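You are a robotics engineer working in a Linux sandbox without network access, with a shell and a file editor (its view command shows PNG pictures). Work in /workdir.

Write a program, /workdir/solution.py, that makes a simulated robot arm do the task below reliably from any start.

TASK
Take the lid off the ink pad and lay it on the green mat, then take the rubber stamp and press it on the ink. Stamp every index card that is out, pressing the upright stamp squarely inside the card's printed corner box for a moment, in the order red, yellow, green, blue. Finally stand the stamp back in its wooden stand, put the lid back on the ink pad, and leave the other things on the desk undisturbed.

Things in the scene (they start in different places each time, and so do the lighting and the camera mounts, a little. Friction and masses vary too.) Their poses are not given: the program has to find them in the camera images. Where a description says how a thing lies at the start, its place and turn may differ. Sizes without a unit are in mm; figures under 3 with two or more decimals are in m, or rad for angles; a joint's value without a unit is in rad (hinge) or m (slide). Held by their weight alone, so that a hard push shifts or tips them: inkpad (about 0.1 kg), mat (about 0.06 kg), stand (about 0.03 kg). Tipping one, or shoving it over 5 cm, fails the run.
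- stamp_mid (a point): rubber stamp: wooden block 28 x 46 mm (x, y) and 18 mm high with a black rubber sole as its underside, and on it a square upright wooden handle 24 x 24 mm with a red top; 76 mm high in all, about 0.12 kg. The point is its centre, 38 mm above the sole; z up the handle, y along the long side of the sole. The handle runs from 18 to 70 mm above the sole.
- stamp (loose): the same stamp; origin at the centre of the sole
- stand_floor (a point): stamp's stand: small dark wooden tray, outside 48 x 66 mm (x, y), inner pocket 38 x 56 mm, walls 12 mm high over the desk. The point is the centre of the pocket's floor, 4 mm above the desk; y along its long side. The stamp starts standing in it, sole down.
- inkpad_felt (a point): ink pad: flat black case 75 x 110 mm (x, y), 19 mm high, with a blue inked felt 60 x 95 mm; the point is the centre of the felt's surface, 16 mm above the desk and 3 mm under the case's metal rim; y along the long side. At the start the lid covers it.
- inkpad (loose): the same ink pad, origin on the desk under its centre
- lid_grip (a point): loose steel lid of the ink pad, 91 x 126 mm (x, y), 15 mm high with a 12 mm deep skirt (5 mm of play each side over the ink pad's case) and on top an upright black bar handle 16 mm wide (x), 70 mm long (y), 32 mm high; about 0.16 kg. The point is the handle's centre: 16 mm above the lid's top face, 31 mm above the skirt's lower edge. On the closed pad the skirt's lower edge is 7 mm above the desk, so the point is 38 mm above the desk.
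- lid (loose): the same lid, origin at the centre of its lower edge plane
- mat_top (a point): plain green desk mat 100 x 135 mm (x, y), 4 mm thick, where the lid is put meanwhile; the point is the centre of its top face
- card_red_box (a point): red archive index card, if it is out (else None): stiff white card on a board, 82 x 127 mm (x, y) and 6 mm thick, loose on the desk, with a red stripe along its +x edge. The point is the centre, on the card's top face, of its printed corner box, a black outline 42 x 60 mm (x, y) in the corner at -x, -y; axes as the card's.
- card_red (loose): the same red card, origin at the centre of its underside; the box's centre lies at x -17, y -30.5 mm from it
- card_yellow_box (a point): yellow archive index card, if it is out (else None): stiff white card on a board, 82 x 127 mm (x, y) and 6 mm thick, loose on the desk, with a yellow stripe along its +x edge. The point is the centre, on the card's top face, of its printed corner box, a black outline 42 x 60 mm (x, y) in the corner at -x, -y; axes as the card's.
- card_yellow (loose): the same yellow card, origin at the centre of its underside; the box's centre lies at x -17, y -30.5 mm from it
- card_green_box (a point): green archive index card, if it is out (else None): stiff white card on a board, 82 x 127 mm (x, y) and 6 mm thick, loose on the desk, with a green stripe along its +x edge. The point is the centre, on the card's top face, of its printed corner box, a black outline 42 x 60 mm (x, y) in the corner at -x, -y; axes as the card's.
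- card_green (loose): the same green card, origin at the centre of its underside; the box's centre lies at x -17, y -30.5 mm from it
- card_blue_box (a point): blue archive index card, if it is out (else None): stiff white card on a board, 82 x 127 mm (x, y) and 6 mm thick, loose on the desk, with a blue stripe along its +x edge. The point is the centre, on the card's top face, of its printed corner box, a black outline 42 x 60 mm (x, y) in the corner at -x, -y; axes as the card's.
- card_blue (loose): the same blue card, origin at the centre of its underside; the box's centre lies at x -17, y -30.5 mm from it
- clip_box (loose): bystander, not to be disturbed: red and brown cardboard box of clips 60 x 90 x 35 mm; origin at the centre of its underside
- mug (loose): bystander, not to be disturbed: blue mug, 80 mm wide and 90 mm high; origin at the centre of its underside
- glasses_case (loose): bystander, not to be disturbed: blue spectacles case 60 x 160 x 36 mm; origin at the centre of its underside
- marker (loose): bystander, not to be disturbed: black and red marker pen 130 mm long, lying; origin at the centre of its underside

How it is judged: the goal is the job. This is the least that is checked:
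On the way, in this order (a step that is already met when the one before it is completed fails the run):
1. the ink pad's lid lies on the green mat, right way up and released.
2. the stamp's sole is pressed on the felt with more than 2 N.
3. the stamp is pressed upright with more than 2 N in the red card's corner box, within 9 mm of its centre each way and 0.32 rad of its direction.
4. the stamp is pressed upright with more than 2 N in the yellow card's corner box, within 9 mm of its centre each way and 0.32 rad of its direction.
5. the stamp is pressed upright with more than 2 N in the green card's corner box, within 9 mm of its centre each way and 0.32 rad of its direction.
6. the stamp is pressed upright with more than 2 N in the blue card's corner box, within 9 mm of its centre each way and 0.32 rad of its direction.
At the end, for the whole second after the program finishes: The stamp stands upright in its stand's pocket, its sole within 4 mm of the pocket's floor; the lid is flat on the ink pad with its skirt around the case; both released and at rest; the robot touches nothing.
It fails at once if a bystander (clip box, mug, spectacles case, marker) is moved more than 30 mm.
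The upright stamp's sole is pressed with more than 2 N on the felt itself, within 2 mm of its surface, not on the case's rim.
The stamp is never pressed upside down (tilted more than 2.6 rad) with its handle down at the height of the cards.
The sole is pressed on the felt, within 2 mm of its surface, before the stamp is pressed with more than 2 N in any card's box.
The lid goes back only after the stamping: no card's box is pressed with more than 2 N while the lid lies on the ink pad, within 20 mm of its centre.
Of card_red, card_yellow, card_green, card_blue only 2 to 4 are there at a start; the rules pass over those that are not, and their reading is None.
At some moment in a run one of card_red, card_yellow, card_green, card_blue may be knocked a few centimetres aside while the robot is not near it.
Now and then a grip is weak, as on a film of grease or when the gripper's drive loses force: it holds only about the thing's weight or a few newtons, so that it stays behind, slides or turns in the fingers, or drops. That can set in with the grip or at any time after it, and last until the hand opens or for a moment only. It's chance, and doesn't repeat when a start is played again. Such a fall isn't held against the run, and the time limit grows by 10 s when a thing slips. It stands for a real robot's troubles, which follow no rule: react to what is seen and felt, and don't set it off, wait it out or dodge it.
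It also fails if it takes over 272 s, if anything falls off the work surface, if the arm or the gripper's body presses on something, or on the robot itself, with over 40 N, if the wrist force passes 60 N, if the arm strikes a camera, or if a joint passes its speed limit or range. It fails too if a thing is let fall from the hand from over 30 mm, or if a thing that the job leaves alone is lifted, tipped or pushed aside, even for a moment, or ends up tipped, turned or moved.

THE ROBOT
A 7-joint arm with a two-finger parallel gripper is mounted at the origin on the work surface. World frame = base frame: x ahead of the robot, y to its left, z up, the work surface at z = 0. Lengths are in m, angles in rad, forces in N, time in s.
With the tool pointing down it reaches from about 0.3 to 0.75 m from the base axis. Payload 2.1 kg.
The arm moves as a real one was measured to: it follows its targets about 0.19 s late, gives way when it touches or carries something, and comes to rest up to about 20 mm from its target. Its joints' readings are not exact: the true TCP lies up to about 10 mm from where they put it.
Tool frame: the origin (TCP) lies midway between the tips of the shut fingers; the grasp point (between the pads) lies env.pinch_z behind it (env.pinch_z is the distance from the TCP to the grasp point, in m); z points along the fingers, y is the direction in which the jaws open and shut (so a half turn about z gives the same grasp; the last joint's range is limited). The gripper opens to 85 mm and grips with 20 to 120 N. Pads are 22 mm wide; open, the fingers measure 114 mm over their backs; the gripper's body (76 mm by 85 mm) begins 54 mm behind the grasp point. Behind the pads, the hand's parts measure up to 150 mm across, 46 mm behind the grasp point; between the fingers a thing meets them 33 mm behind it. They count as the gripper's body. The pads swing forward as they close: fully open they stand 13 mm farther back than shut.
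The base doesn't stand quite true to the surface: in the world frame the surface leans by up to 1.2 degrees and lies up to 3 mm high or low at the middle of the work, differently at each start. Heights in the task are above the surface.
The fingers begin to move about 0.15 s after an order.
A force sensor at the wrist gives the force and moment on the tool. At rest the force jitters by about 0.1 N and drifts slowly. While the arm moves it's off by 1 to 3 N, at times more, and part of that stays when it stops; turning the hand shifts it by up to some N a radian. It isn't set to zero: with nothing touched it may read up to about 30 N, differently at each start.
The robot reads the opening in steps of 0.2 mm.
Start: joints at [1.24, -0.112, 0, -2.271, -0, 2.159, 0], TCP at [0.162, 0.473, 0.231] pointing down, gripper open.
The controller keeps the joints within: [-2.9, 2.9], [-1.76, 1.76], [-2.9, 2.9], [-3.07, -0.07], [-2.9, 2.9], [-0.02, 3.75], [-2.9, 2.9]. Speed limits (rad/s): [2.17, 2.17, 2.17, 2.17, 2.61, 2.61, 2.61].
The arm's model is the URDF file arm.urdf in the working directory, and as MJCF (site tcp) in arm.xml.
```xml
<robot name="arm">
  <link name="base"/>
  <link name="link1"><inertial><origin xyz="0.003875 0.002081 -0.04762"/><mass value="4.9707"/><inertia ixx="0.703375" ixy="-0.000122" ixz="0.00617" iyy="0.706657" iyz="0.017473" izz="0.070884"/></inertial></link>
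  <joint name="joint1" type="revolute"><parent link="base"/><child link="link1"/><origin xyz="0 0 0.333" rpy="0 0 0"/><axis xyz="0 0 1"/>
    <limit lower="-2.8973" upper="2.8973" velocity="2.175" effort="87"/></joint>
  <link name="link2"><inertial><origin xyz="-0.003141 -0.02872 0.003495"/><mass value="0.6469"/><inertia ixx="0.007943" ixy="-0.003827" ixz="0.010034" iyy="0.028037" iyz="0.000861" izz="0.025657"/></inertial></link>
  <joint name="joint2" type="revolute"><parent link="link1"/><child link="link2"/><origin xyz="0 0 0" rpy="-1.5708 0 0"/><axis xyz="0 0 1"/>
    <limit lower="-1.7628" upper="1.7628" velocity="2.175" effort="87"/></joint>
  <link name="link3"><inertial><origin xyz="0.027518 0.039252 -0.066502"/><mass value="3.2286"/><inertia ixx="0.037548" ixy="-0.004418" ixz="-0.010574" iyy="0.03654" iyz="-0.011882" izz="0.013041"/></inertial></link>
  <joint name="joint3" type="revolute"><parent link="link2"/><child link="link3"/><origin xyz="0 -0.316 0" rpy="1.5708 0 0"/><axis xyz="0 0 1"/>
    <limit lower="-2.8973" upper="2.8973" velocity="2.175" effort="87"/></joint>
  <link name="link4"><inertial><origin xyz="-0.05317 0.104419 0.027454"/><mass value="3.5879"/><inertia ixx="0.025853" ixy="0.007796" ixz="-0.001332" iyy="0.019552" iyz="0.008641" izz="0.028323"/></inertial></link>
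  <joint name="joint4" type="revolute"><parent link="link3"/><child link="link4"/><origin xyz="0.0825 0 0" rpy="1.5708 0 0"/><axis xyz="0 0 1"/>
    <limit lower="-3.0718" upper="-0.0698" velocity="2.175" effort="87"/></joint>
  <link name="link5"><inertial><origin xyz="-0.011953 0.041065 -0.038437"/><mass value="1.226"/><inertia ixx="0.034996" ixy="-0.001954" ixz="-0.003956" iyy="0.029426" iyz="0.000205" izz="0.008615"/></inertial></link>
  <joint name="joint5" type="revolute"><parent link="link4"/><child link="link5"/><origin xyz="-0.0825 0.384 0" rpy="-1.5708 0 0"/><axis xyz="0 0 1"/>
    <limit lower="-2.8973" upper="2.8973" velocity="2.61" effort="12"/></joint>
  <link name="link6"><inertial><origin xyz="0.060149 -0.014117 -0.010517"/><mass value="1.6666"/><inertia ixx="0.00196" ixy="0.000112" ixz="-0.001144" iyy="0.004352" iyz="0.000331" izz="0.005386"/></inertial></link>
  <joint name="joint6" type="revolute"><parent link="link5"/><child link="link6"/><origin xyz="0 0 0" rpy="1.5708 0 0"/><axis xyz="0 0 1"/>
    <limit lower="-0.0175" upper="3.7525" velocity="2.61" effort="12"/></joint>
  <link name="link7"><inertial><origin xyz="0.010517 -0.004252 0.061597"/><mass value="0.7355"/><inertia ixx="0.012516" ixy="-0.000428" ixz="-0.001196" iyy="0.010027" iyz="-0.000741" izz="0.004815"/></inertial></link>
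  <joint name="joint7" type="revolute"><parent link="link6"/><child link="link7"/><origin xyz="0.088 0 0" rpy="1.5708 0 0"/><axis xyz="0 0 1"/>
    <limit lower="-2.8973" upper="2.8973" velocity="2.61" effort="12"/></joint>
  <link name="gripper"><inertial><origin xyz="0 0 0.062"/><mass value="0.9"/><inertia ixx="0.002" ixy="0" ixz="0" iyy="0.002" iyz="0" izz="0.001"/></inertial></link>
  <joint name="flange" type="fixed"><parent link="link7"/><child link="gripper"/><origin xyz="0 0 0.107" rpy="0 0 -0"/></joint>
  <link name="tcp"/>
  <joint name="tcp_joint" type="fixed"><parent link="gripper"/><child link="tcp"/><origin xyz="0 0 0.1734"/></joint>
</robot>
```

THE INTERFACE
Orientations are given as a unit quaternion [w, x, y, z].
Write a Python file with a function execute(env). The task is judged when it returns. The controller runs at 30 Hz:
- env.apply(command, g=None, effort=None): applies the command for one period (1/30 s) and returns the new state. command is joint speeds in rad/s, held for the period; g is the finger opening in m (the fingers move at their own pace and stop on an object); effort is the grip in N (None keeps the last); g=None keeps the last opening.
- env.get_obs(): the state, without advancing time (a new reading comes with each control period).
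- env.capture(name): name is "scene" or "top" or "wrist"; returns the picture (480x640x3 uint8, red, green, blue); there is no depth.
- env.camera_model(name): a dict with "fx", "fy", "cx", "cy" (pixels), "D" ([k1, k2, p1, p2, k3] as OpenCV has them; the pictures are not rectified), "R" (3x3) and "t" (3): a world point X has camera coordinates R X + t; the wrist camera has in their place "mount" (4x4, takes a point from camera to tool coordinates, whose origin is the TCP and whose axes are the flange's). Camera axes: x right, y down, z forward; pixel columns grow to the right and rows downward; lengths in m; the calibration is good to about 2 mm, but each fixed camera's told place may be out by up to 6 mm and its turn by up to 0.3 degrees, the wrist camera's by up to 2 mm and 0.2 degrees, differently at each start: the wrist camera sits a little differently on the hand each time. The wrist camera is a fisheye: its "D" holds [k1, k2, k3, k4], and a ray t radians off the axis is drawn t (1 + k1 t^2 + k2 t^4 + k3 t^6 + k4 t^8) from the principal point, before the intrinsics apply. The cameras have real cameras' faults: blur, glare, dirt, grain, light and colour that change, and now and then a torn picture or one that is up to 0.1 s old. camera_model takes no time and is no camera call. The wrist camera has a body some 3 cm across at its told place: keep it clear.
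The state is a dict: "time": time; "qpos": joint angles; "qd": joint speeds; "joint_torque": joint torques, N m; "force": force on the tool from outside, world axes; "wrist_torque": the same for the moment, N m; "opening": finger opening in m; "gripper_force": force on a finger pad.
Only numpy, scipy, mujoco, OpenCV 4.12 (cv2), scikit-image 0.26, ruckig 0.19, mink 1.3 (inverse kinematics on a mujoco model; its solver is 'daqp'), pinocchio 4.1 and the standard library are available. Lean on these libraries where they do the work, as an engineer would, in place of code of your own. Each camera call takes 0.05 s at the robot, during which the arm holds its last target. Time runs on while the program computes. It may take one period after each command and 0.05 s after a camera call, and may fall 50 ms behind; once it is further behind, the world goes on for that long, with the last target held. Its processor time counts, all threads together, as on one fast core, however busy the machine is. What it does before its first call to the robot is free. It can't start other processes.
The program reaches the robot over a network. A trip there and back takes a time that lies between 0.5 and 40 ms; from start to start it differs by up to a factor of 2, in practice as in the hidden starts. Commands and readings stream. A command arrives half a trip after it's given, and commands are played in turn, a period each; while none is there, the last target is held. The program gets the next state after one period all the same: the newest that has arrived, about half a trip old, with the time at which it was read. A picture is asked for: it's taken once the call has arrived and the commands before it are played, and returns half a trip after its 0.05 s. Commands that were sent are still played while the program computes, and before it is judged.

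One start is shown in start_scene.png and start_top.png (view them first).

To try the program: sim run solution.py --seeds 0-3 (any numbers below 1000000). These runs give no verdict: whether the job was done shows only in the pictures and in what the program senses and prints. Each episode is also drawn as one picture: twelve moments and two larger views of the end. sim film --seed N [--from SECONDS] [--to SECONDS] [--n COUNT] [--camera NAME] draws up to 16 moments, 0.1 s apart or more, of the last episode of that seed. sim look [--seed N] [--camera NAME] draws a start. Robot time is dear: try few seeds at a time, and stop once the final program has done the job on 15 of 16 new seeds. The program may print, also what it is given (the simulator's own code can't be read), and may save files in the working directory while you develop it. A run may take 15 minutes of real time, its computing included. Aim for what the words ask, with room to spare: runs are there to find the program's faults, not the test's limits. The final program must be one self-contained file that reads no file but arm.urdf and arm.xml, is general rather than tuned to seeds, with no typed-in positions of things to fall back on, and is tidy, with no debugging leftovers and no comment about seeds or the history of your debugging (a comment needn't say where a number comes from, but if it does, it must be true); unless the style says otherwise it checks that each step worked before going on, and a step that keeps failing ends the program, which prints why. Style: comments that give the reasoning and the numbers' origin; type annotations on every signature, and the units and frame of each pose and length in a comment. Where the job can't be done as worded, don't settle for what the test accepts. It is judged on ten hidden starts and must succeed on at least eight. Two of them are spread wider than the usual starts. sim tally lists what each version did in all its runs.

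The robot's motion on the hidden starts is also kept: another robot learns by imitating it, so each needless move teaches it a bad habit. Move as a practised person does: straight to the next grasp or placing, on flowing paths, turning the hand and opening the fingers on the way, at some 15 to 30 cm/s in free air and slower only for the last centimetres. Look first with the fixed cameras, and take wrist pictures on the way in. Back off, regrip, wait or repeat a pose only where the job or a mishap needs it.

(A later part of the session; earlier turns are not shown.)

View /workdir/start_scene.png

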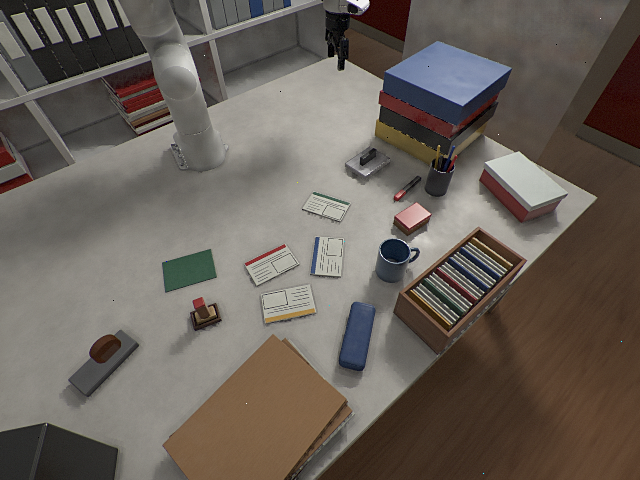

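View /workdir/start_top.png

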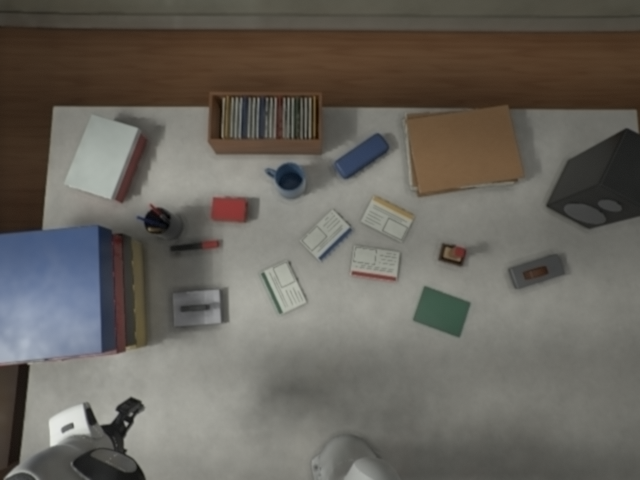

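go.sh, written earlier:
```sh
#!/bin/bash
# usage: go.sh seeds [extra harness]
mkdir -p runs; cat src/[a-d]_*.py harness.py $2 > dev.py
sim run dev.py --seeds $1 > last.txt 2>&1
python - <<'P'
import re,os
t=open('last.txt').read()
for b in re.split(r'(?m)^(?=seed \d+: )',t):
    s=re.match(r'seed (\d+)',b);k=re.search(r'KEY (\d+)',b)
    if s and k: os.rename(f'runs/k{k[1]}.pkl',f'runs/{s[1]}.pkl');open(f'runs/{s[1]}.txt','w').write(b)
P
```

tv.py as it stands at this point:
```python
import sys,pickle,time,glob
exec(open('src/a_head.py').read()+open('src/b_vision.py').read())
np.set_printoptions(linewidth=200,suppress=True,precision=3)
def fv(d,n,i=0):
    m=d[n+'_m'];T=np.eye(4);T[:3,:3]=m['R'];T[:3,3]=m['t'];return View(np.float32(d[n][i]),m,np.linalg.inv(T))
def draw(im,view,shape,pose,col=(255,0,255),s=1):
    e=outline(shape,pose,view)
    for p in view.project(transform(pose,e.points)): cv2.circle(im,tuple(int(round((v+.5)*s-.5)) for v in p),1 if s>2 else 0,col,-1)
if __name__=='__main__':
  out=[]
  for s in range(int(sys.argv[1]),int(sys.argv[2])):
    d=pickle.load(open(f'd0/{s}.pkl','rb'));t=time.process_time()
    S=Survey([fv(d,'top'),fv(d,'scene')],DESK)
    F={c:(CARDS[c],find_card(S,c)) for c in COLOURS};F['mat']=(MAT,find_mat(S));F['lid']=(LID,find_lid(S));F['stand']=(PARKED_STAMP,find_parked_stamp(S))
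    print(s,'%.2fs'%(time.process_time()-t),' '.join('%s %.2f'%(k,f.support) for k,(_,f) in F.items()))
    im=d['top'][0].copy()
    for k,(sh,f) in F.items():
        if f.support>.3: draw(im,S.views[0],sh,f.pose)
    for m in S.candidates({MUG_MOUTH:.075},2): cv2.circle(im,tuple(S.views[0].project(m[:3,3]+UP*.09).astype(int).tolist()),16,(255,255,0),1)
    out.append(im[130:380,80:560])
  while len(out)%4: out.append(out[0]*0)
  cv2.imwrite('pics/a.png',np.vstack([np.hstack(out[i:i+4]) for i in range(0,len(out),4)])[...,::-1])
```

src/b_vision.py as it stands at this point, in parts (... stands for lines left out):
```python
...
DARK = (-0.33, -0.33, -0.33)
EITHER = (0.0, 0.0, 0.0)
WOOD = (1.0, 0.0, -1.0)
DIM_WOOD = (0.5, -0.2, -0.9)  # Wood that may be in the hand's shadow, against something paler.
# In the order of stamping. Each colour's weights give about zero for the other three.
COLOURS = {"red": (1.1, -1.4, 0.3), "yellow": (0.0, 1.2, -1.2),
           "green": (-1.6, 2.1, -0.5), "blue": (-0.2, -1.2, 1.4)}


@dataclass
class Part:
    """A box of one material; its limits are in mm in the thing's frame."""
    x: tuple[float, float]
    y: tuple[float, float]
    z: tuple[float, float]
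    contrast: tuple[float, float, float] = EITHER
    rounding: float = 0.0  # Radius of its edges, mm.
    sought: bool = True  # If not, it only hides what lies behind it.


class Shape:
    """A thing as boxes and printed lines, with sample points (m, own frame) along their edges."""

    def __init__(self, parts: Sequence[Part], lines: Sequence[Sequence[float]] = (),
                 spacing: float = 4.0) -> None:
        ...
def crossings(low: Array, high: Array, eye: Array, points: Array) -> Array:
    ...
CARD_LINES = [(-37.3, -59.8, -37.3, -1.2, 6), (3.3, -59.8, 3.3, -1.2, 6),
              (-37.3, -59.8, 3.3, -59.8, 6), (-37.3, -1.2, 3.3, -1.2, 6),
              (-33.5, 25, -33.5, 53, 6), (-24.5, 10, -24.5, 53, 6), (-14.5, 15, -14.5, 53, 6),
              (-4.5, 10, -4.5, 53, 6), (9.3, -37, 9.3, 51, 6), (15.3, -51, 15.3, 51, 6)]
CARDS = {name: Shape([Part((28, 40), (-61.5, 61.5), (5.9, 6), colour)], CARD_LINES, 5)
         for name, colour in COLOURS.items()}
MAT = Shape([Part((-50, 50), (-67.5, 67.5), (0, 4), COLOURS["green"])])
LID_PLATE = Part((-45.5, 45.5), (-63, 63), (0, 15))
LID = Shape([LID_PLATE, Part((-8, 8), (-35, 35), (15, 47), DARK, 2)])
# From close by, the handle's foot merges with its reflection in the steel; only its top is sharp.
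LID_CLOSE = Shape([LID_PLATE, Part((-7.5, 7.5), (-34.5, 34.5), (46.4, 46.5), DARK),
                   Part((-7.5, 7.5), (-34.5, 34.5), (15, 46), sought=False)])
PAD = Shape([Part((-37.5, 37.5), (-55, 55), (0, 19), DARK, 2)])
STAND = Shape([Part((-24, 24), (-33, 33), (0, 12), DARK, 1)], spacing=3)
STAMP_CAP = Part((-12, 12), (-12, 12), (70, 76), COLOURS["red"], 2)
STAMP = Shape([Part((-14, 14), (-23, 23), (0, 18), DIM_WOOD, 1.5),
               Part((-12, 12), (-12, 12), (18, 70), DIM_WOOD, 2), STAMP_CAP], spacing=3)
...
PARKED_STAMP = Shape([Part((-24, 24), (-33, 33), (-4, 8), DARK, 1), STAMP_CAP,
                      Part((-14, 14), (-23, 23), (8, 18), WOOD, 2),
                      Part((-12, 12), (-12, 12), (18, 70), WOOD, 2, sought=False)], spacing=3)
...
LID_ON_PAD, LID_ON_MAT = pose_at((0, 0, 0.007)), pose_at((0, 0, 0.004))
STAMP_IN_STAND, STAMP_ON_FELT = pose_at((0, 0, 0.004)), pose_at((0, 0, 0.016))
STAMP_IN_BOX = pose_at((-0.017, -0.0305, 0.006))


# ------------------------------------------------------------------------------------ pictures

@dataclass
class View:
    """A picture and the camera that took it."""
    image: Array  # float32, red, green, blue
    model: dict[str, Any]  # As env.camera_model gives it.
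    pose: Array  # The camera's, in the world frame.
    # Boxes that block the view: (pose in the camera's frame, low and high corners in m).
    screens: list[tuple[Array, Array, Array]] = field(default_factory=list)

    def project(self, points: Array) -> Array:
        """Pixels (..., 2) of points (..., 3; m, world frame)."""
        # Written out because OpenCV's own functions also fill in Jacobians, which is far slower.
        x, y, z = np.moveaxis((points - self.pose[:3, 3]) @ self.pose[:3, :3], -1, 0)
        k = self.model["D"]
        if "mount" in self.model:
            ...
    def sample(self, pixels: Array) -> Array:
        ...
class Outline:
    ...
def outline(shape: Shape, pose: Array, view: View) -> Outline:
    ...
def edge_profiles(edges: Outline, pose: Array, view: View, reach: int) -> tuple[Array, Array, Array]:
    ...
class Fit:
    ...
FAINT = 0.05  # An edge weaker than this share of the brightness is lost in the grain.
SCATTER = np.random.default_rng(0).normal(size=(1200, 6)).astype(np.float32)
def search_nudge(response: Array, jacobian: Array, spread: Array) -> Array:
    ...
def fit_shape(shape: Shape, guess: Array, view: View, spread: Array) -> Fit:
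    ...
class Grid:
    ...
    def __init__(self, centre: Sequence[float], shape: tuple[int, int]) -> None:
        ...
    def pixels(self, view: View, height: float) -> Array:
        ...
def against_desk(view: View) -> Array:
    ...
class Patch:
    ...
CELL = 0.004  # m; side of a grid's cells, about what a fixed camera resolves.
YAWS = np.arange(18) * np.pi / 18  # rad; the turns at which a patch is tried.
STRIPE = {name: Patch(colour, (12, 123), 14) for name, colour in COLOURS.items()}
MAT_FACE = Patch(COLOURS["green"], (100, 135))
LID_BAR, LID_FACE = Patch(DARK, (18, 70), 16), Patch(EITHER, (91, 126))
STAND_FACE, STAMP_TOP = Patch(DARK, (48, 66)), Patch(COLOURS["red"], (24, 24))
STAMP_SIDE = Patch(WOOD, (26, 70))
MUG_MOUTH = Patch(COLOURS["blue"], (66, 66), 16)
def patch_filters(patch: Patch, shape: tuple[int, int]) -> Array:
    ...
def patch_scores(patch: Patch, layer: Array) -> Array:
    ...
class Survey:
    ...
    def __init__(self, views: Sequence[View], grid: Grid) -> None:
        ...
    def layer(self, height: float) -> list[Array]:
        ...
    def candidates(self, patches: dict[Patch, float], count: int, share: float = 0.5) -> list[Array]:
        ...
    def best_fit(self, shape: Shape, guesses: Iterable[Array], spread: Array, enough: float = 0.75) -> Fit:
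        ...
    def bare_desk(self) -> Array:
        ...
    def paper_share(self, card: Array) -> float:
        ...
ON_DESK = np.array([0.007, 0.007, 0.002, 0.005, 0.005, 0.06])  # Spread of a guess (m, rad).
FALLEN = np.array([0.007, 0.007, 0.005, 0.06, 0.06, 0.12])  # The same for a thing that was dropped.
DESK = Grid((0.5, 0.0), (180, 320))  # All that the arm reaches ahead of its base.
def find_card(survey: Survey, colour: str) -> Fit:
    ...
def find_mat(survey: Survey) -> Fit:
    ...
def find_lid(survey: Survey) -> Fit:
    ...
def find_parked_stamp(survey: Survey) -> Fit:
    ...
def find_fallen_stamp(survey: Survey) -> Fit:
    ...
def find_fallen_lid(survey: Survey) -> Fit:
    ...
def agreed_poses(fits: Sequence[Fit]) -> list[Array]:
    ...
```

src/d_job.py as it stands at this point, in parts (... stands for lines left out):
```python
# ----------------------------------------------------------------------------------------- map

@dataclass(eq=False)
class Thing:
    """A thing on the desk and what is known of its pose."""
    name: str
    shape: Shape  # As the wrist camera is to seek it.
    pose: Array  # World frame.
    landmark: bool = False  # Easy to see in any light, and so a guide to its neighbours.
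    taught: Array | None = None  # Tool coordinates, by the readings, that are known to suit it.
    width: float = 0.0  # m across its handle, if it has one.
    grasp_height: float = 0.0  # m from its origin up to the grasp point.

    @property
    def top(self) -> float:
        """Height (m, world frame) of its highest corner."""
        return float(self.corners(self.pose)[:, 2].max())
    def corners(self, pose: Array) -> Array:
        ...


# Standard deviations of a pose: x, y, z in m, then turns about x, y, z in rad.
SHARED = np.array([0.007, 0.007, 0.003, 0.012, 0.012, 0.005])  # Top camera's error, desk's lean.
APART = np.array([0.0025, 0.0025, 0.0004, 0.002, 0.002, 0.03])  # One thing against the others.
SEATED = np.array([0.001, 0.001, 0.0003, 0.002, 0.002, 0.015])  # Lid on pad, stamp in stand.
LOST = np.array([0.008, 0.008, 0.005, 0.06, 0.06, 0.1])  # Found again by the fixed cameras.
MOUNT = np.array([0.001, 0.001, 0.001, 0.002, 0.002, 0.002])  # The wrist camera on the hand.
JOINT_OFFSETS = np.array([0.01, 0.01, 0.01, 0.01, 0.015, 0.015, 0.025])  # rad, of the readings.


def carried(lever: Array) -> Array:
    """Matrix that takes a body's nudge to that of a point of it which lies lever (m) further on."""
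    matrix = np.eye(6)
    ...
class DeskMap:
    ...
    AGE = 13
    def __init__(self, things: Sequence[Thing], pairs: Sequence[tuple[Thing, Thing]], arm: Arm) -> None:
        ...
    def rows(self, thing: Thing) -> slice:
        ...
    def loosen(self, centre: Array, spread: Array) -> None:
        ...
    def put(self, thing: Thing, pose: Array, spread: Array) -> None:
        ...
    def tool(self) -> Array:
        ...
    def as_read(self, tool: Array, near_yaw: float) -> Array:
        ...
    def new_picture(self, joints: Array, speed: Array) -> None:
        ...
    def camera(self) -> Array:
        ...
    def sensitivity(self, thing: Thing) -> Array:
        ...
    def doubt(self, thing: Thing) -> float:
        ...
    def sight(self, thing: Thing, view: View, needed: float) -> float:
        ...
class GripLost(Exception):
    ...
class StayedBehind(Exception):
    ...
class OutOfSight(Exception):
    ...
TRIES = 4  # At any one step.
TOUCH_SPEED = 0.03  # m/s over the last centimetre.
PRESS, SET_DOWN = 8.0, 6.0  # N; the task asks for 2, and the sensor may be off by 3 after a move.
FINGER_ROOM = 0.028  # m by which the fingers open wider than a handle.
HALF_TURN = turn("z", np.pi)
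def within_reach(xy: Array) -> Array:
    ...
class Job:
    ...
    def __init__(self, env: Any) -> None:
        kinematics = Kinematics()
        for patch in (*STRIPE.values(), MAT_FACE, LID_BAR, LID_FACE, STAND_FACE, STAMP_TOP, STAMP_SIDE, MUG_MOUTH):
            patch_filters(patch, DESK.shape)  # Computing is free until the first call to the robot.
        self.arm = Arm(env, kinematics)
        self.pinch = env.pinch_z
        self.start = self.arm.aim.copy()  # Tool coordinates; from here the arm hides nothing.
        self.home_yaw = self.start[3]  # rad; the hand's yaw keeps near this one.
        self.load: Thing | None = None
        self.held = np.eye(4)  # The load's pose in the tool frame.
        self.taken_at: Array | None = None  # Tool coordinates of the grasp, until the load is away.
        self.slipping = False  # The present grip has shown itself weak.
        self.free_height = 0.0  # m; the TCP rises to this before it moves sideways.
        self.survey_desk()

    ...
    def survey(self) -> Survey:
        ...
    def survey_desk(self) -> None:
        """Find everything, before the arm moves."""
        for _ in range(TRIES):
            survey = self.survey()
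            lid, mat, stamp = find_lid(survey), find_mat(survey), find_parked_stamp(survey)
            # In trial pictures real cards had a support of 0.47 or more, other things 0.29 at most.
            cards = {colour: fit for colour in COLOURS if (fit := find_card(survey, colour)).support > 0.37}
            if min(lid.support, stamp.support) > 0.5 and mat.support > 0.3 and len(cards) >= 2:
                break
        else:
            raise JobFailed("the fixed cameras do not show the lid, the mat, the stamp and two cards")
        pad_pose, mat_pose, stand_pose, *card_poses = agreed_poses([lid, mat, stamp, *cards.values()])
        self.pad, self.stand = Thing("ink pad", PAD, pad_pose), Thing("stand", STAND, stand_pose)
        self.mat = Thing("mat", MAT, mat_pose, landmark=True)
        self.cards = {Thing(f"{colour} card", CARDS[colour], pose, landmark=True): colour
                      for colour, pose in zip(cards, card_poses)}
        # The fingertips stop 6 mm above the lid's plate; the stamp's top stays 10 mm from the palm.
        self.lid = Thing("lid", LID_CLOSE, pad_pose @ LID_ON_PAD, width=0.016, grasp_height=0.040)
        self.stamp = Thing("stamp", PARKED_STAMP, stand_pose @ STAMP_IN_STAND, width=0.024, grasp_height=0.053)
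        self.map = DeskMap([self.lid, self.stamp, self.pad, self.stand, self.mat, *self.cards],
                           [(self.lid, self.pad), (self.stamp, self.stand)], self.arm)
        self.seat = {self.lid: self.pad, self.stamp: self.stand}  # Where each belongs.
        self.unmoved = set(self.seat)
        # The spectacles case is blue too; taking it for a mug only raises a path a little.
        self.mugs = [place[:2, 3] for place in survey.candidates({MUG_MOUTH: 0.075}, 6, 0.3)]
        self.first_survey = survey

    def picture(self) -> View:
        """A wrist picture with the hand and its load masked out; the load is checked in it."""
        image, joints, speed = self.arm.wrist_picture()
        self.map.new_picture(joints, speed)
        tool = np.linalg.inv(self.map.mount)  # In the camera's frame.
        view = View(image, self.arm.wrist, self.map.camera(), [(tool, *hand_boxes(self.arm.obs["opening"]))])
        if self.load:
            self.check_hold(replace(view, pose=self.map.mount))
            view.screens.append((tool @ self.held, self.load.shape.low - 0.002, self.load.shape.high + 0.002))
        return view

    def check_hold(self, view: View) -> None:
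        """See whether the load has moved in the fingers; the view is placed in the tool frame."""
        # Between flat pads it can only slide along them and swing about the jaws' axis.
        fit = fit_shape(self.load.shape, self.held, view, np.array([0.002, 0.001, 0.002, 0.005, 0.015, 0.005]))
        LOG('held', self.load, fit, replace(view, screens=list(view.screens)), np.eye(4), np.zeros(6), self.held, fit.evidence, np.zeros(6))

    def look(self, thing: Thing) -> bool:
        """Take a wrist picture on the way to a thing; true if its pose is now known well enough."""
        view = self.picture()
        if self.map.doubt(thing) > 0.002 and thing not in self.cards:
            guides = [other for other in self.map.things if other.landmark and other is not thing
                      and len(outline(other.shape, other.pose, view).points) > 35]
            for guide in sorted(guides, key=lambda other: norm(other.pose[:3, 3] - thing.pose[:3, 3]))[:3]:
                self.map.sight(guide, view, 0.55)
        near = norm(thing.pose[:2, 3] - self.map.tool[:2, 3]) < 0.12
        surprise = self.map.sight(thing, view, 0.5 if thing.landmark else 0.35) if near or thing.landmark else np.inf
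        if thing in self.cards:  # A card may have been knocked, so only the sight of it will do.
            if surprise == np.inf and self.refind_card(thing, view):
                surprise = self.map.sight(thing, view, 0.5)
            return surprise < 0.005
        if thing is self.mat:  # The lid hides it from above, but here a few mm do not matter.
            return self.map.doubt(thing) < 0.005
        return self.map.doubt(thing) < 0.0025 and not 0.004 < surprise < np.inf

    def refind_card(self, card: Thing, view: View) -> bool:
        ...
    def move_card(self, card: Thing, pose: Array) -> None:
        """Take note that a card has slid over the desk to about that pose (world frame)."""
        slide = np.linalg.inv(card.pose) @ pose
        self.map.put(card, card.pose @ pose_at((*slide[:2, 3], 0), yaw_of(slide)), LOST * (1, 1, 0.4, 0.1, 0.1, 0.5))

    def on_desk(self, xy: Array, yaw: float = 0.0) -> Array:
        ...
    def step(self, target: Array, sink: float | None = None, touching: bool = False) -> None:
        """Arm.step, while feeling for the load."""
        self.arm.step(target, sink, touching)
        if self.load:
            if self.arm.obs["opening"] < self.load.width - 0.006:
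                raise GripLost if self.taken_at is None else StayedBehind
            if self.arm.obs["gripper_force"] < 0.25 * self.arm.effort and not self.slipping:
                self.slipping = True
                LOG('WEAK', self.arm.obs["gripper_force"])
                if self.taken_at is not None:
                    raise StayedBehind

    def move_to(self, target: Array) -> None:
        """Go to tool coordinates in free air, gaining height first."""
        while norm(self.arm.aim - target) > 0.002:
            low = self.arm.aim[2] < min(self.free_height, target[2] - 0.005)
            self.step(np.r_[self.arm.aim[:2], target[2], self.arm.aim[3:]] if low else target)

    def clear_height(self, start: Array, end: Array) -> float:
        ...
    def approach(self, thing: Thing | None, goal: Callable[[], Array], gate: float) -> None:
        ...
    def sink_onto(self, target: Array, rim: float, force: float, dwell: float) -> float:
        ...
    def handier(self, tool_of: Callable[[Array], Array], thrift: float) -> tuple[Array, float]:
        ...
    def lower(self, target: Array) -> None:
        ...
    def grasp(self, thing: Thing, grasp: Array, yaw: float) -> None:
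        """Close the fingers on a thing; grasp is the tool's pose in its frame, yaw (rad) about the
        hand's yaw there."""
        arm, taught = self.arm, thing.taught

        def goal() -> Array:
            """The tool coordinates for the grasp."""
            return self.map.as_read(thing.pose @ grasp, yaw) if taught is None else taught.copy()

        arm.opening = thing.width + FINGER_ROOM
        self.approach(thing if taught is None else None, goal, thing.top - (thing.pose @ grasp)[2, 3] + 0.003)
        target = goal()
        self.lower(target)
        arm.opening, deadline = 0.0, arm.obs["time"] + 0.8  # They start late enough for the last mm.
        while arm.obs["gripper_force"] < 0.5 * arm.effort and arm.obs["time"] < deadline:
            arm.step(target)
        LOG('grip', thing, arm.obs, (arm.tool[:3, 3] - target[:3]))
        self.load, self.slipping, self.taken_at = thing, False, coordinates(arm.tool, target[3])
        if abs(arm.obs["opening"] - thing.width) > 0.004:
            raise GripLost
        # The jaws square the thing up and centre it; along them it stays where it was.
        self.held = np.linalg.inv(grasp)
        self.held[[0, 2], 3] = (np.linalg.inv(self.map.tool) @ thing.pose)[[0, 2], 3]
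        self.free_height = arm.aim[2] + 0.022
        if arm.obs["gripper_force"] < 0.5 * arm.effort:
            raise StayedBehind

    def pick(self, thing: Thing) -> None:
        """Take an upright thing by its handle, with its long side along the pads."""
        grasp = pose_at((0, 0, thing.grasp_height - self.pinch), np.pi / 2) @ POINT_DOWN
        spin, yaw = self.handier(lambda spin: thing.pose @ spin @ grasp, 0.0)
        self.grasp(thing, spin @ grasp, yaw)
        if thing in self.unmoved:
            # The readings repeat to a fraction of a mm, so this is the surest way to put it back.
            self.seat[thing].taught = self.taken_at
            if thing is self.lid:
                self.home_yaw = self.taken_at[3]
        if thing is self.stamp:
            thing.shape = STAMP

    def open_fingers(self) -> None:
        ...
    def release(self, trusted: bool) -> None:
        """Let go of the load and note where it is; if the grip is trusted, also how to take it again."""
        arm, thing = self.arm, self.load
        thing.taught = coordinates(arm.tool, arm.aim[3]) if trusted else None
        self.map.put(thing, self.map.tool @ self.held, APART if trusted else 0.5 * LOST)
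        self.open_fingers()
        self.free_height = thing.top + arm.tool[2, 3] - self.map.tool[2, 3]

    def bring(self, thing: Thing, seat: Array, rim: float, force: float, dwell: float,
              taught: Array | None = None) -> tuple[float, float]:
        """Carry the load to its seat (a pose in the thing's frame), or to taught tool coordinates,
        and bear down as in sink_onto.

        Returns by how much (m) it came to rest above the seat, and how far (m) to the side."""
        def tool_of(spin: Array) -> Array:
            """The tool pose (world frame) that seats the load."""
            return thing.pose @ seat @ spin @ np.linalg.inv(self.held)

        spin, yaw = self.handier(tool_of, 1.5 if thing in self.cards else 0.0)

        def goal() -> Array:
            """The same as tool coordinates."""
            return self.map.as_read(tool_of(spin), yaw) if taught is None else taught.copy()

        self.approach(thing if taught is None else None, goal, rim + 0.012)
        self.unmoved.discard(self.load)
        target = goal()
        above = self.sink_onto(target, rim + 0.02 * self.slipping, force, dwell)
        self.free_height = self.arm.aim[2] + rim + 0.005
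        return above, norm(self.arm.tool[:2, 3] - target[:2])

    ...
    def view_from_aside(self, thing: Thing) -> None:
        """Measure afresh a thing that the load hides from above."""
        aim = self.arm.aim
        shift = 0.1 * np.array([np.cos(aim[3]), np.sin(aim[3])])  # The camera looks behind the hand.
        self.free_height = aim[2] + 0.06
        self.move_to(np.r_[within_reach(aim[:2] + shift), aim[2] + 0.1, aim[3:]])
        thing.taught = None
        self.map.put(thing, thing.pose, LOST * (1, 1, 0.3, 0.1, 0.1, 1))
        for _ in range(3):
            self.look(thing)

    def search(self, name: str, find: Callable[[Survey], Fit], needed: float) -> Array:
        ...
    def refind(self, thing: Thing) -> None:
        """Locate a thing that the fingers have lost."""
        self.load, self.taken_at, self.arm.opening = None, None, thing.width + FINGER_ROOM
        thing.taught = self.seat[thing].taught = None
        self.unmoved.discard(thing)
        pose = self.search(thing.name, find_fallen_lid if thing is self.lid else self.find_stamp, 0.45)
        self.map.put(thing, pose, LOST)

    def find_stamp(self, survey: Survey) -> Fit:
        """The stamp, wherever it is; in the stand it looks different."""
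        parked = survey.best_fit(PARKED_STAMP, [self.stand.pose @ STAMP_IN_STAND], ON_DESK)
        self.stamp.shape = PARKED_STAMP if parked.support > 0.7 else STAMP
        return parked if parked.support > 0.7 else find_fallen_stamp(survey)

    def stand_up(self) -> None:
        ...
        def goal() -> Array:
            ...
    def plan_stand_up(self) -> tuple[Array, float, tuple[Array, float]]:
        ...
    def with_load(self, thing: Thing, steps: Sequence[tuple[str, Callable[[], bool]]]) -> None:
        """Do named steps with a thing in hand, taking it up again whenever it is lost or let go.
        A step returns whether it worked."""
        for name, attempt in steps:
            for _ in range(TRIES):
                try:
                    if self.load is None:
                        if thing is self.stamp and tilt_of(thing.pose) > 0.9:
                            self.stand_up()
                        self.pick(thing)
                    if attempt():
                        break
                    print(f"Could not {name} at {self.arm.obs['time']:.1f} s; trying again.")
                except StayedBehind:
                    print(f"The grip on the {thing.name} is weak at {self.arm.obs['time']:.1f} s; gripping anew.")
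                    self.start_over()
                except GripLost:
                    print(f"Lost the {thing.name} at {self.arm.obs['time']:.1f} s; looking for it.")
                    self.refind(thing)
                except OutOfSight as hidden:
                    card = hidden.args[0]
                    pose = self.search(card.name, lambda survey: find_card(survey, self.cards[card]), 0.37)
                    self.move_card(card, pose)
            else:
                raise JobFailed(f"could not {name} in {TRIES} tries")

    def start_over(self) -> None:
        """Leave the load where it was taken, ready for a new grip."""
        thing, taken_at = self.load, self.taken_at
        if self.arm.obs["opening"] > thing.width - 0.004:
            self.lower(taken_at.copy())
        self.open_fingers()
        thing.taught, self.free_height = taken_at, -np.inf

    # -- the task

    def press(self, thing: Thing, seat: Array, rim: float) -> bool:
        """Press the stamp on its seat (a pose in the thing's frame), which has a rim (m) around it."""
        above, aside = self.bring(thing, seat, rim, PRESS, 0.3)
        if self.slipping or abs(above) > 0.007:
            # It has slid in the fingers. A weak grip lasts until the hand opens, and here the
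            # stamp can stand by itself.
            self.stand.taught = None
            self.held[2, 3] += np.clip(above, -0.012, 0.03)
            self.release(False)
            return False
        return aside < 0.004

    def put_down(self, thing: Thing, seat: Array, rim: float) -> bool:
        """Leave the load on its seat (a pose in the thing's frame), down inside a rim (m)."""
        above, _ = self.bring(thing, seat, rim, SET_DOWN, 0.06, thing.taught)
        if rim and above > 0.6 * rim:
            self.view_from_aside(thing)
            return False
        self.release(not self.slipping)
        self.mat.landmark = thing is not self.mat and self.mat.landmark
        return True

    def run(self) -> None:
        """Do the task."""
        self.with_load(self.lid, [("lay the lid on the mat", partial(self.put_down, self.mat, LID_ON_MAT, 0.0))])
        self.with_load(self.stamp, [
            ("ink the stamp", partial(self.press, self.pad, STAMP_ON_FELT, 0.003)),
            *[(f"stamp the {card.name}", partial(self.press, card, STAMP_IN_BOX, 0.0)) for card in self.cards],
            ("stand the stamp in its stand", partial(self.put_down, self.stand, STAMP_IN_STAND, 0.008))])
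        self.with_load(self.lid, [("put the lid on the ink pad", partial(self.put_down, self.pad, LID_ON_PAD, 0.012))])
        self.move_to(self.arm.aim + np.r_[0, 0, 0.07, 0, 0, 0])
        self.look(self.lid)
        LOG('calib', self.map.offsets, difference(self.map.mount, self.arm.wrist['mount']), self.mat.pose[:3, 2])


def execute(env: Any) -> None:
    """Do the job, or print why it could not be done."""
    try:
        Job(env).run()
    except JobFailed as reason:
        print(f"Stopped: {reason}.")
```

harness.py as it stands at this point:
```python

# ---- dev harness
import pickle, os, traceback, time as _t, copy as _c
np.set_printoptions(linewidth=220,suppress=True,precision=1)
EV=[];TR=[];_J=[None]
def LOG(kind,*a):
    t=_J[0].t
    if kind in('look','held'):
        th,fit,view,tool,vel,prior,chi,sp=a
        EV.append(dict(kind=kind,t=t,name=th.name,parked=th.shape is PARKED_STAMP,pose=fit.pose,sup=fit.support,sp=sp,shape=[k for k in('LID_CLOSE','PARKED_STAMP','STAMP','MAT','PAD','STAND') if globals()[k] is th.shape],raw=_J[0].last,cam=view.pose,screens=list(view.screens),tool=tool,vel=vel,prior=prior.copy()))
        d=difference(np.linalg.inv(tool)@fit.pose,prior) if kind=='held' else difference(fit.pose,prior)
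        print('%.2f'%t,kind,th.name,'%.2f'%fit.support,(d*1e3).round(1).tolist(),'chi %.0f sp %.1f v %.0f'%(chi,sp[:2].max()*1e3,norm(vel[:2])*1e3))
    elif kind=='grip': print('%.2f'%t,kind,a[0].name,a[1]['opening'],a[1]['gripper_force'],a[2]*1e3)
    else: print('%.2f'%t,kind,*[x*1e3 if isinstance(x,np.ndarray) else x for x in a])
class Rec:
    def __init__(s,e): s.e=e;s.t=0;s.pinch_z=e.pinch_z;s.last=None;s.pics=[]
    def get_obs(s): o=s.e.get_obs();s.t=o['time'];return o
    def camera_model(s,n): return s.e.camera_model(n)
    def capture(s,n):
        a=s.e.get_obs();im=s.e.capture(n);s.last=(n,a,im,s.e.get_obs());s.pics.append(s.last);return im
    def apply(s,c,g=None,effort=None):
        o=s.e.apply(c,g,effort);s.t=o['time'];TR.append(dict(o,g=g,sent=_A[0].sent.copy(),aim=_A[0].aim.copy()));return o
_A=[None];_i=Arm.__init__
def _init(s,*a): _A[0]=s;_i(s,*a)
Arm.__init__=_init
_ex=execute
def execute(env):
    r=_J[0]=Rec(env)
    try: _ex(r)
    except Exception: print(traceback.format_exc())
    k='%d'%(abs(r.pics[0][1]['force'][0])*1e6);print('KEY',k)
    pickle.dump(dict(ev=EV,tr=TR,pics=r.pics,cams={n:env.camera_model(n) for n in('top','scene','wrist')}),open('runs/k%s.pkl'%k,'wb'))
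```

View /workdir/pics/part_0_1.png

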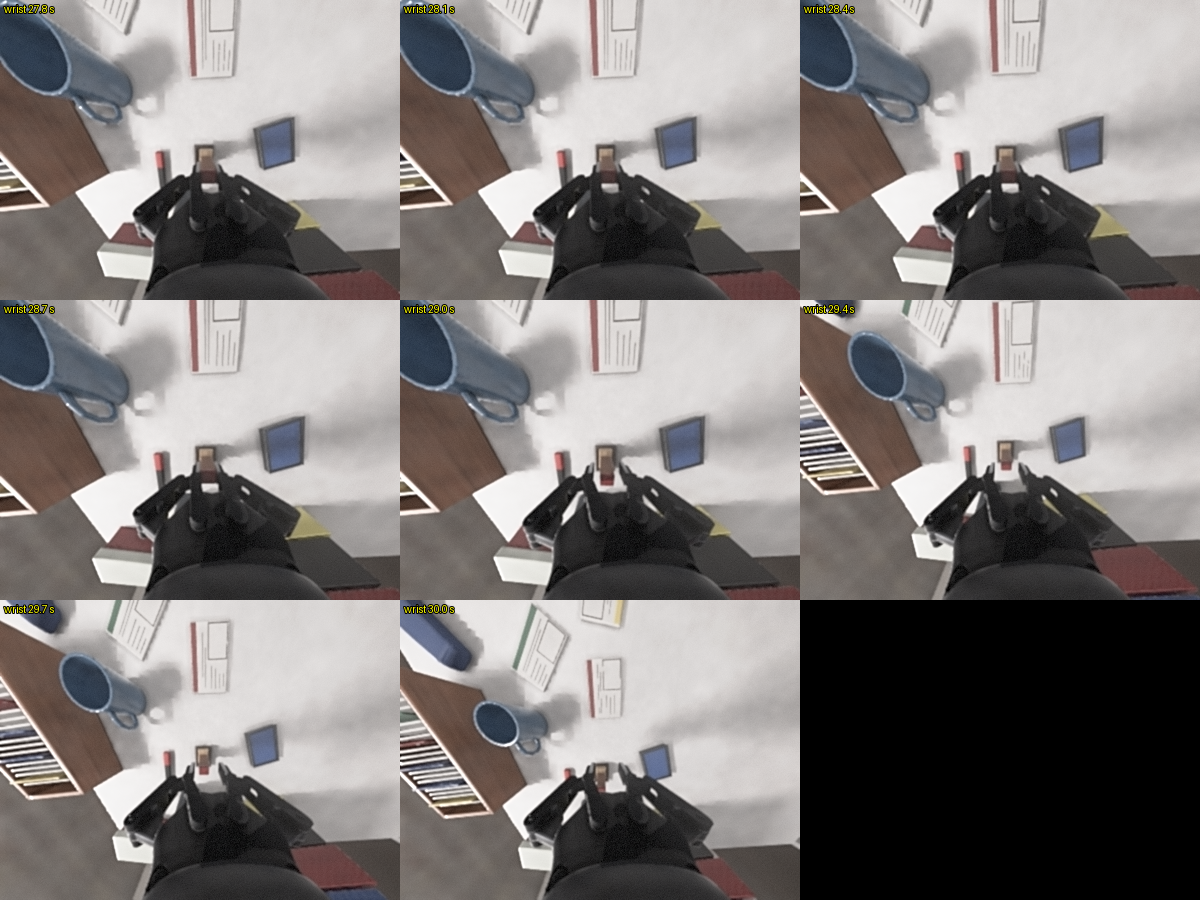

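```bash
cd /workdir; cat > ed.py <<'E'
class Ed:
    def __init__(s,p): s.p=p;s.s=open(p).read()
    def rep(s,a,b):
        assert a in s.s,a
        s.s=s.s.replace(a,b)
    def cut(s,a,b,new):
        i=s.s.index(a);j=s.s.index(b,i);s.s=s.s[:i]+new+s.s[j:]
    def save(s): open(s.p,'w').write(s.s)
E
python - <<'E'
from ed import Ed
e=Ed('src/b_vision.py')
e.rep("LID_PLATE = Part((-45.5, 45.5), (-63, 63), (0, 15))","LID_PLATE = Part((-44.8, 44.8), (-62.3, 62.3), (0, 15))  # Its rounded edge shows 0.7 mm inside.")
e.save()
e=Ed('src/d_job.py')
e.cut("    taught: Array | None = None  # Tool coordinates, by","    width: float","    taught: Taught | None = None  # How to take it again, or to put its load back on it.\n")
e.rep("@dataclass(eq=False)\nclass Thing:",'''@dataclass
class Taught:
    """Where the hand was, holding a thing that rested in its place. The readings are off, but
    they repeat to a fraction of a mm, so going back there is surer than any picture."""
    at: Array  # Tool coordinates by the readings.
    held: Array  # The thing's pose in the tool frame.


@dataclass(eq=False)
class Thing:''')
e.rep("        self.unmoved = set(self.seat)","        self.unmoved = set(self.seat)  # Those still on their seats as at the start.")
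e.rep("        self.slipping = False  # The present grip has shown itself weak.\n","        self.slipping = False  # The grip has been weak since the load last touched down.\n        self.drops = 0\n")
e.cut("    def check_hold","    def look",'''    def check_hold(self, view: View) -> None:
        """Refine where the load sits along the pads; the view is placed in the tool frame."""
        fit = fit_shape(self.load.shape, self.held, view, np.array([0.0025, 0.001, 0.002, 0.005, 0.015, 0.005]))
        LOG('held', self.load, fit, replace(view, screens=list(view.screens)), np.eye(4), np.zeros(6), self.held, fit.evidence, np.zeros(6))
        if fit.support > 0.45 and fit.evidence > 30:
            self.held[0, 3] += 0.4 * (fit.pose[0, 3] - self.held[0, 3])

''')
e.rep("            if surprise == np.inf and self.refind_card(thing, view):","            in_view = len(outline(thing.shape, thing.pose, view).points) > 50\n            if surprise == np.inf and in_view and self.refind_card(thing, view):")
e.cut("        if self.load:\n            if self.arm.obs[\"opening\"] <","    def move_to",'''        if self.load is None:
            return
        empty, weak = self.arm.obs["opening"] < self.load.width - 0.006, not self.gripping()
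        if weak and not self.slipping: LOG('WEAK', self.arm.obs["gripper_force"])
        self.slipping |= weak
        if (empty or weak) and self.taken_at is not None:
            raise StayedBehind
        if empty:
            raise GripLost

    def gripping(self) -> bool:
        """Whether the pads press about as hard as they were told to."""
        return self.arm.obs["gripper_force"] > 0.5 * self.arm.effort

''')
e.rep('while arm.obs["gripper_force"] < 0.5 * arm.effort and','while not self.gripping() and').__class__
e.rep('        if arm.obs["gripper_force"] < 0.5 * arm.effort:\n','        if not self.gripping():\n')
e.rep("return self.map.as_read(thing.pose @ grasp, yaw) if taught is None else taught.copy()","return self.map.as_read(thing.pose @ grasp, yaw) if taught is None else taught.at.copy()")
e.cut("        # The jaws square","        self.free_height = arm.aim[2] + 0.022",'''        if taught is None:  # The jaws square the thing up and centre it; along them it stays put.
            self.held = np.linalg.inv(grasp)
            self.held[[0, 2], 3] = (np.linalg.inv(self.map.tool) @ thing.pose)[[0, 2], 3]
        else:
            self.held = taught.held
''')
e.rep('''            # The readings repeat to a fraction of a mm, so this is the surest way to put it back.
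            self.seat[thing].taught = self.taken_at
''','''            self.seat[thing].taught = Taught(self.taken_at, self.held)
''')
e.rep("thing.taught = coordinates(arm.tool, arm.aim[3]) if trusted else None","thing.taught = Taught(coordinates(arm.tool, arm.aim[3]), self.held) if trusted else None")
e.rep("thing.taught, self.free_height = taken_at, -np.inf","thing.taught, self.free_height = Taught(taken_at, self.held), -np.inf")
e.rep("taught: Array | None = None) -> tuple[float, float]:","taught: Taught | None = None) -> tuple[float, float]:")
e.rep("or to taught tool coordinates,\n","or back to where it was taught,\n")
e.rep('''            """The same as tool coordinates."""
            return self.map.as_read(tool_of(spin), yaw) if taught is None else taught.copy()
''','''            """The same as tool coordinates."""
            if taught is None:
                return self.map.as_read(tool_of(spin), yaw)
            return coordinates(tool_pose(taught.at) @ taught.held @ np.linalg.inv(self.held), taught.at[3])
''')
e.cut("        self.load, self.taken_at, self.arm.opening = None","    def find_stamp",'''        self.load, self.taken_at, self.arm.opening = None, None, thing.width + FINGER_ROOM
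        self.unmoved.discard(thing)
        pose = self.search(thing.name, find_fallen_lid if thing is self.lid else self.find_stamp, 0.45)
        self.map.put(thing, pose, LOST)
        thing.taught = self.seat[thing].taught = None
        for other in (self.lid, self.stamp, self.pad, self.stand):  # It may have shoved what it fell on.
            if other is not thing and norm(other.pose[:2, 3] - pose[:2, 3]) < 0.12:
                other.taught = None
                self.map.put(other, other.pose, SHOVED)

''')
e.rep("MOUNT = np","SHOVED = np.array([0.006, 0.006, 0.002, 0.006, 0.006, 0.07])  # Pushed along the desk.\nMOUNT = np")
e.rep("LOST * (1, 1, 0.4, 0.1, 0.1, 0.5)","SHOVED");e.rep("LOST * (1, 1, 0.3, 0.1, 0.1, 1)","SHOVED")
e.rep('''        self.stamp.shape = PARKED_STAMP if parked.support > 0.7 else STAMP
        return parked if parked.support > 0.7 else find_fallen_stamp(survey)''','''        in_stand = any(fit.support > 0.72 for fit in parked.each)
        self.stamp.shape = PARKED_STAMP if in_stand else STAMP
        return parked if in_stand else find_fallen_stamp(survey)''')
e.rep("                    self.refind(thing)\n","                    self.drops += 1\n                    self.refind(thing)\n")
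e.cut("    def press(self","def execute",'''    def press(self, thing: Thing, seat: Array, rim: float) -> bool:
        """Press the stamp on its seat (a pose in the thing's frame), which has a rim (m) around it."""
        above, aside = self.bring(thing, seat, rim, PRESS, 0.3)
        if not self.gripping() or not -0.007 < above < 0.011:
            # It has slid too far in the fingers, or they are still weak, which lasts until they
            # open. Here the stamp can stand by itself while they take hold anew.
            self.held = nudged(self.held, np.r_[0, 0, np.clip(above, -0.012, 0.035), 0, 0, 0])
            self.release(False)
            return False
        if self.slipping:  # It slid for a moment and is firm again, a little lower in the fingers.
            self.held, self.slipping = nudged(self.held, np.r_[0, 0, above, 0, 0, 0]), False
        else:  # The same grip, its height now known by touch.
            self.held[2, 3] += 0.6 * above
        return aside < 0.004

    def lay_lid_aside(self) -> bool:
        """Put the lid down on the mat."""
        above, aside = self.bring(self.mat, LID_ON_MAT, 0.0, SET_DOWN, 0.06)
        if aside > 0.008 or (above > 0.012 and not self.slipping):
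            self.view_from_aside(self.mat)
            return False
        self.release(not self.slipping and above > -0.007)
        self.mat.landmark = False
        return True

    def put_back(self, seat: Thing, pose: Array, rim: float) -> bool:
        """Leave the load at its pose in the seat's frame, down inside a rim (m)."""
        load, taught = self.load, seat.taught
        above, _ = self.bring(seat, pose, rim, SET_DOWN, 0.06, taught)
        # With the very grip that took it out, the height alone tells whether it is back in.
        exact = taught is not None and taught.held is self.held and not self.slipping
        if above > (0.55 if exact else 0.75) * rim and not self.slipping and seat not in self.studied:
            self.studied.add(seat)
            self.view_from_aside(seat)
            return False
        self.release(False)
        return (exact and abs(above) < 0.55 * rim) or self.is_back(load)

    def is_back(self, thing: Thing) -> bool:
        """Whether a thing that the hand has let go is seen level in its seat; on a rim it would
        lean by 0.1 rad or more."""
        seat = self.seat[thing]
        if thing is self.stamp:
            self.refind(thing)
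        else:
            self.move_to(np.r_[self.arm.aim[:2], self.free_height + 0.04, self.arm.aim[3:]])
            self.map.put(thing, thing.pose, LOST * (0.5, 0.5, 1, 1, 1, 0.5))
            for _ in range(2):
                self.look(thing)
        lie = np.linalg.inv(seat.pose) @ thing.pose
        LOG('lie', tilt_of(lie), lie[:3, 3])
        return tilt_of(lie) < (0.12 if thing is self.stamp else 0.06) and norm(lie[:2, 3]) < 0.02

    def run(self) -> None:
        """Do the task."""
        park = ("stand the stamp in its stand", partial(self.put_back, self.stand, STAMP_IN_STAND, 0.008))
        self.with_load(self.lid, [("lay the lid on the mat", self.lay_lid_aside)])
        self.with_load(self.stamp, [
            ("ink the stamp", partial(self.press, self.pad, STAMP_ON_FELT, 0.003)),
            *[(f"stamp the {card.name}", partial(self.press, card, STAMP_IN_BOX, 0.0)) for card in self.cards], park])
        drops = self.drops
        self.with_load(self.lid, [("put the lid on the ink pad", partial(self.put_back, self.pad, LID_ON_PAD, 0.012))])
        if self.drops > drops and not self.is_back(self.stamp):  # The falling lid may have hit it.
            self.with_load(self.stamp, [park])
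        self.move_to(np.r_[self.arm.aim[:2], max(self.arm.aim[2], self.free_height + 0.035), self.arm.aim[3:]])


''')
e.rep("        self.drops = 0\n","        self.drops = 0\n        self.studied: set[Thing] = set()  # Seats that were measured afresh after a miss.\n")
e.rep("TRIES = 4","TRIES = 5")
e.save()
E
cat >> harness.py <<'E'
_b=Job.bring
def _bring(self,thing,seat,*a):
    r=_b(self,thing,seat,*a)
    if thing in self.cards:
        im=_J[0].capture('wrist');self.arm.obs=_J[0].get_obs();ti=np.linalg.inv(self.map.mount)
        v=View(np.float32(im),self.arm.wrist,self.map.mount,[(ti,*hand_boxes(.024))]);sp=np.array([.003,.003,.003,.02,.02,.02])
        h=fit_shape(STAMP,self.held,v,sp*.5);v.screens.append((ti@self.held,STAMP.low-.002,STAMP.high+.002))
        c=fit_shape(thing.shape,np.linalg.inv(self.map.tool)@thing.pose,v,sp);rel=np.linalg.inv(c.pose@seat)@h.pose
        print('%.2f TRUTH %s sup %.2f %.2f xyz'%(_J[0].t,thing.name,c.support,h.support),rel[:3,3]*1e3,'yaw %.3f tilt %.3f'%((yaw_of(rel)+np.pi/2)%np.pi-np.pi/2,tilt_of(rel)))
    return r
Job.bring=_bring
_r=Job.run
def _run0(self):
    _r(self);print('DONE');_J[0].capture('scene');_J[0].capture('wrist');_J[0].capture('top')
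Job.run=_run0
E
cat > sm.sh <<'E'
grep -vE ' (look|held) |KEY|printed|drawn' last.txt | sed -E 's/([0-9]\.[0-9]{3})[0-9]+/\1/g; s/\(forces.*limit\)//' | cut -c1-170
E
./go.sh 0,2,3,6; sh sm.sh; sim tally | tail -4
```

```text
seed 0: ran (31.77 s, 0.67 s of it while the program computed)
  peaks : {'wrist_N': 10.03, 'joint_speed': 0.74}
    3.78 grip lid 0.014 60.675 [ 0.2 -0.9  1.5]
    6.12 touch 6.939 [-1.   0.6  1.6]
    10.86 grip stamp 0.023 58.892 [ 0.5 -0.6  2.4]
    14.57 touch 7.481 [-1.1  1.4  3.7]
    17.20 touch 8.761 [ 0.1 -0.2  0.8]
    17.25 TRUTH yellow card sup 1.00 0.29 xyz [ 0.9 -0.4 -0.4] yaw 0.005 tilt 0.006
    19.99 touch 9.368 [0.5 0.6 0.3]
    20.04 TRUTH blue card sup 1.00 0.79 xyz [-0.9  1.1 -0.6] yaw 0.004 tilt 0.005
    22.64 touch 5.245 [ 0.8  1.3 -0.1]
    26.91 grip lid 0.014 61.239 [-0.   0.9  1.9]
    29.41 touch 5.185 [ 1.  -0.6  1.6]
    DONE
seed 2: ran (35.16 s, 0.49 s of it while the program computed)
  peaks : {'wrist_N': 12.08, 'joint_speed': 0.61}
    3.92 grip lid 0.014 59.705 [-0.3 -0.9  1.1]
    7.87 touch 5.398 [-0.3  0.1 -2.9]
    10.31 grip stamp 0.023 58.938 [-0.6  0.2  2.1]
    14.01 touch 6.984 [-0.3 -1.   2.8]
    16.74 touch 8.631 [ 1.3 -0.7  0.4]
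    16.79 TRUTH red card sup 1.00 0.99 xyz [2.5 0.1 0.9] yaw 0.002 tilt 0.007
    19.37 touch 7.787 [-1.3 -1.1 -0.7]
    19.42 TRUTH yellow card sup 1.00 0.73 xyz [-3.4  0.9  0.2] yaw 0.001 tilt 0.007
    22.12 touch 8.327 [ 0.8 -1.  -0.3]
    22.17 TRUTH green card sup 1.00 0.36 xyz [ 0.3  1.6 -0. ] yaw 0.014 tilt 0.002
    26.13 touch 4.815 [-0.4 -0.5 -0.1]
    28.50 grip lid 0.014 60.689 [-0.   0.5  0.7]
    32.77 touch 6.133 [-0.2 -0.1  0.6]
    DONE
seed 3: stopped at 272.01 s: out of time (272.01 s, 0.59 s of it while the program computed)
  peaks : {'wrist_N': 8.81, 'joint_speed': 0.52}
    4.00 grip lid 0.014 59.825 [-0.5 -0.   1.6]
    7.53 touch 5.529 [-0.2 -0.   1.1]
    10.12 grip stamp 0.023 58.284 [0.2 0.7 2.8]
    13.87 touch 7.559 [ 1.2  0.1 -1.3]
    16.34 touch 8.035 [-0.6 -0.5 -0.2]
    16.39 TRUTH yellow card sup 1.00 0.43 xyz [ 0.8 -2.1  0.1] yaw -0.001 tilt 0.010
    18.69 touch 8.340 [-0.3 -0.5 -1. ]
    18.75 TRUTH green card sup 1.00 0.94 xyz [ 0.1 -1.2 -0.8] yaw -0.015 tilt 0.015
    21.18 touch 6.262 [-0.4  0.2 -0.2]
seed 6: ran (47.83 s, 0.79 s of it while the program computed)
  peaks : {'wrist_N': 23.12, 'joint_speed': 0.65}
    5.38 grip lid 0.014 60.670 [-0.2  0.2  1.4]
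    5.64 WEAK 25.090
    The grip on the lid is weak at 5.6 s; gripping anew.
    6.81 blocked
    7.94 grip lid 0.014 61.580 [ 0.  -0.2  1.3]
    11.90 touch 6.404 [-0.5 -1.3  5. ]
    15.80 grip stamp 0.023 59.072 [-0.2  0.1  2.4]
    16.27 WEAK 25.633
    18.54 touch 7.135 [0.7 0.3 5.5]
    20.69 refind 0.0 [-542.6  -24.1   -1.2    3.7   -5.5  157.4]
    20.95 refind 0.0 [-542.6  -24.1   -1.2    3.7   -5.5  157.4]
    21.20 refind 0.0 [-542.6  -24.1   -1.2    3.7   -5.5  157.4]
    22.48 search red card 0.706 [0.39, 0.81] [552.4  71.    0.1] [   0.    -0.1 1000. ]
    24.44 touch 8.286 [0.8 0.4 2.7]
    24.49 TRUTH red card sup 1.00 0.92 xyz [ 2.4 -2.   1.9] yaw -0.011 tilt 0.002
    26.90 touch 9.027 [-0.7 -0.6 -0.6]
    26.95 TRUTH yellow card sup 1.00 0.38 xyz [ 0.1  1.2 -0.2] yaw 0.005 tilt 0.014
    29.69 touch 7.132 [-1.8 -0.5 -1.2]
    29.74 TRUTH green card sup 1.00 0.58 xyz [-2.3  2.  -0.7] yaw 0.003 tilt 0.009
    31.52 refind 0.666 [  2.2   7.6  -1.5   2.4  -7.7 -99.1]
    32.95 touch 7.903 [1.5 0.  1.9]
    33.00 TRUTH blue card sup 1.00 0.85 xyz [-2.9  1.9  0.8] yaw -0.006 tilt 0.007
    36.63 touch 5.044 [-1.8  0.2 -2. ]
    38.23 search stamp 0.678 [0.0, 0.9] [ 668.1 -259.6    5.4] [   8.1    2.2 1000. ]
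    38.23 lie 0.000 [-2.7 -2.5  3.9]
    41.27 grip lid 0.014 63.072 [-0.4  1.3  1.2]
    45.47 touch 6.047 [2.1 0.1 1.4]
    DONE
4 run
version 7, dev.py: 1 runs, on seeds 5; peak wrist force 4 N, highest fall 0 mm, largest shift of a thing to be left alone 0 mm
version 8, dev.py: 2 runs, on seeds 1,5; peak wrist force 15 N, highest fall 0 mm, largest shift of a thing to be left alone 0 mm
version 9, dev.py: 4 runs, on seeds 0,2-3,6; peak wrist force 23 N, highest fall 0 mm, largest shift of a thing to be left alone 0 mm
The program as it stands hasn't run.
```

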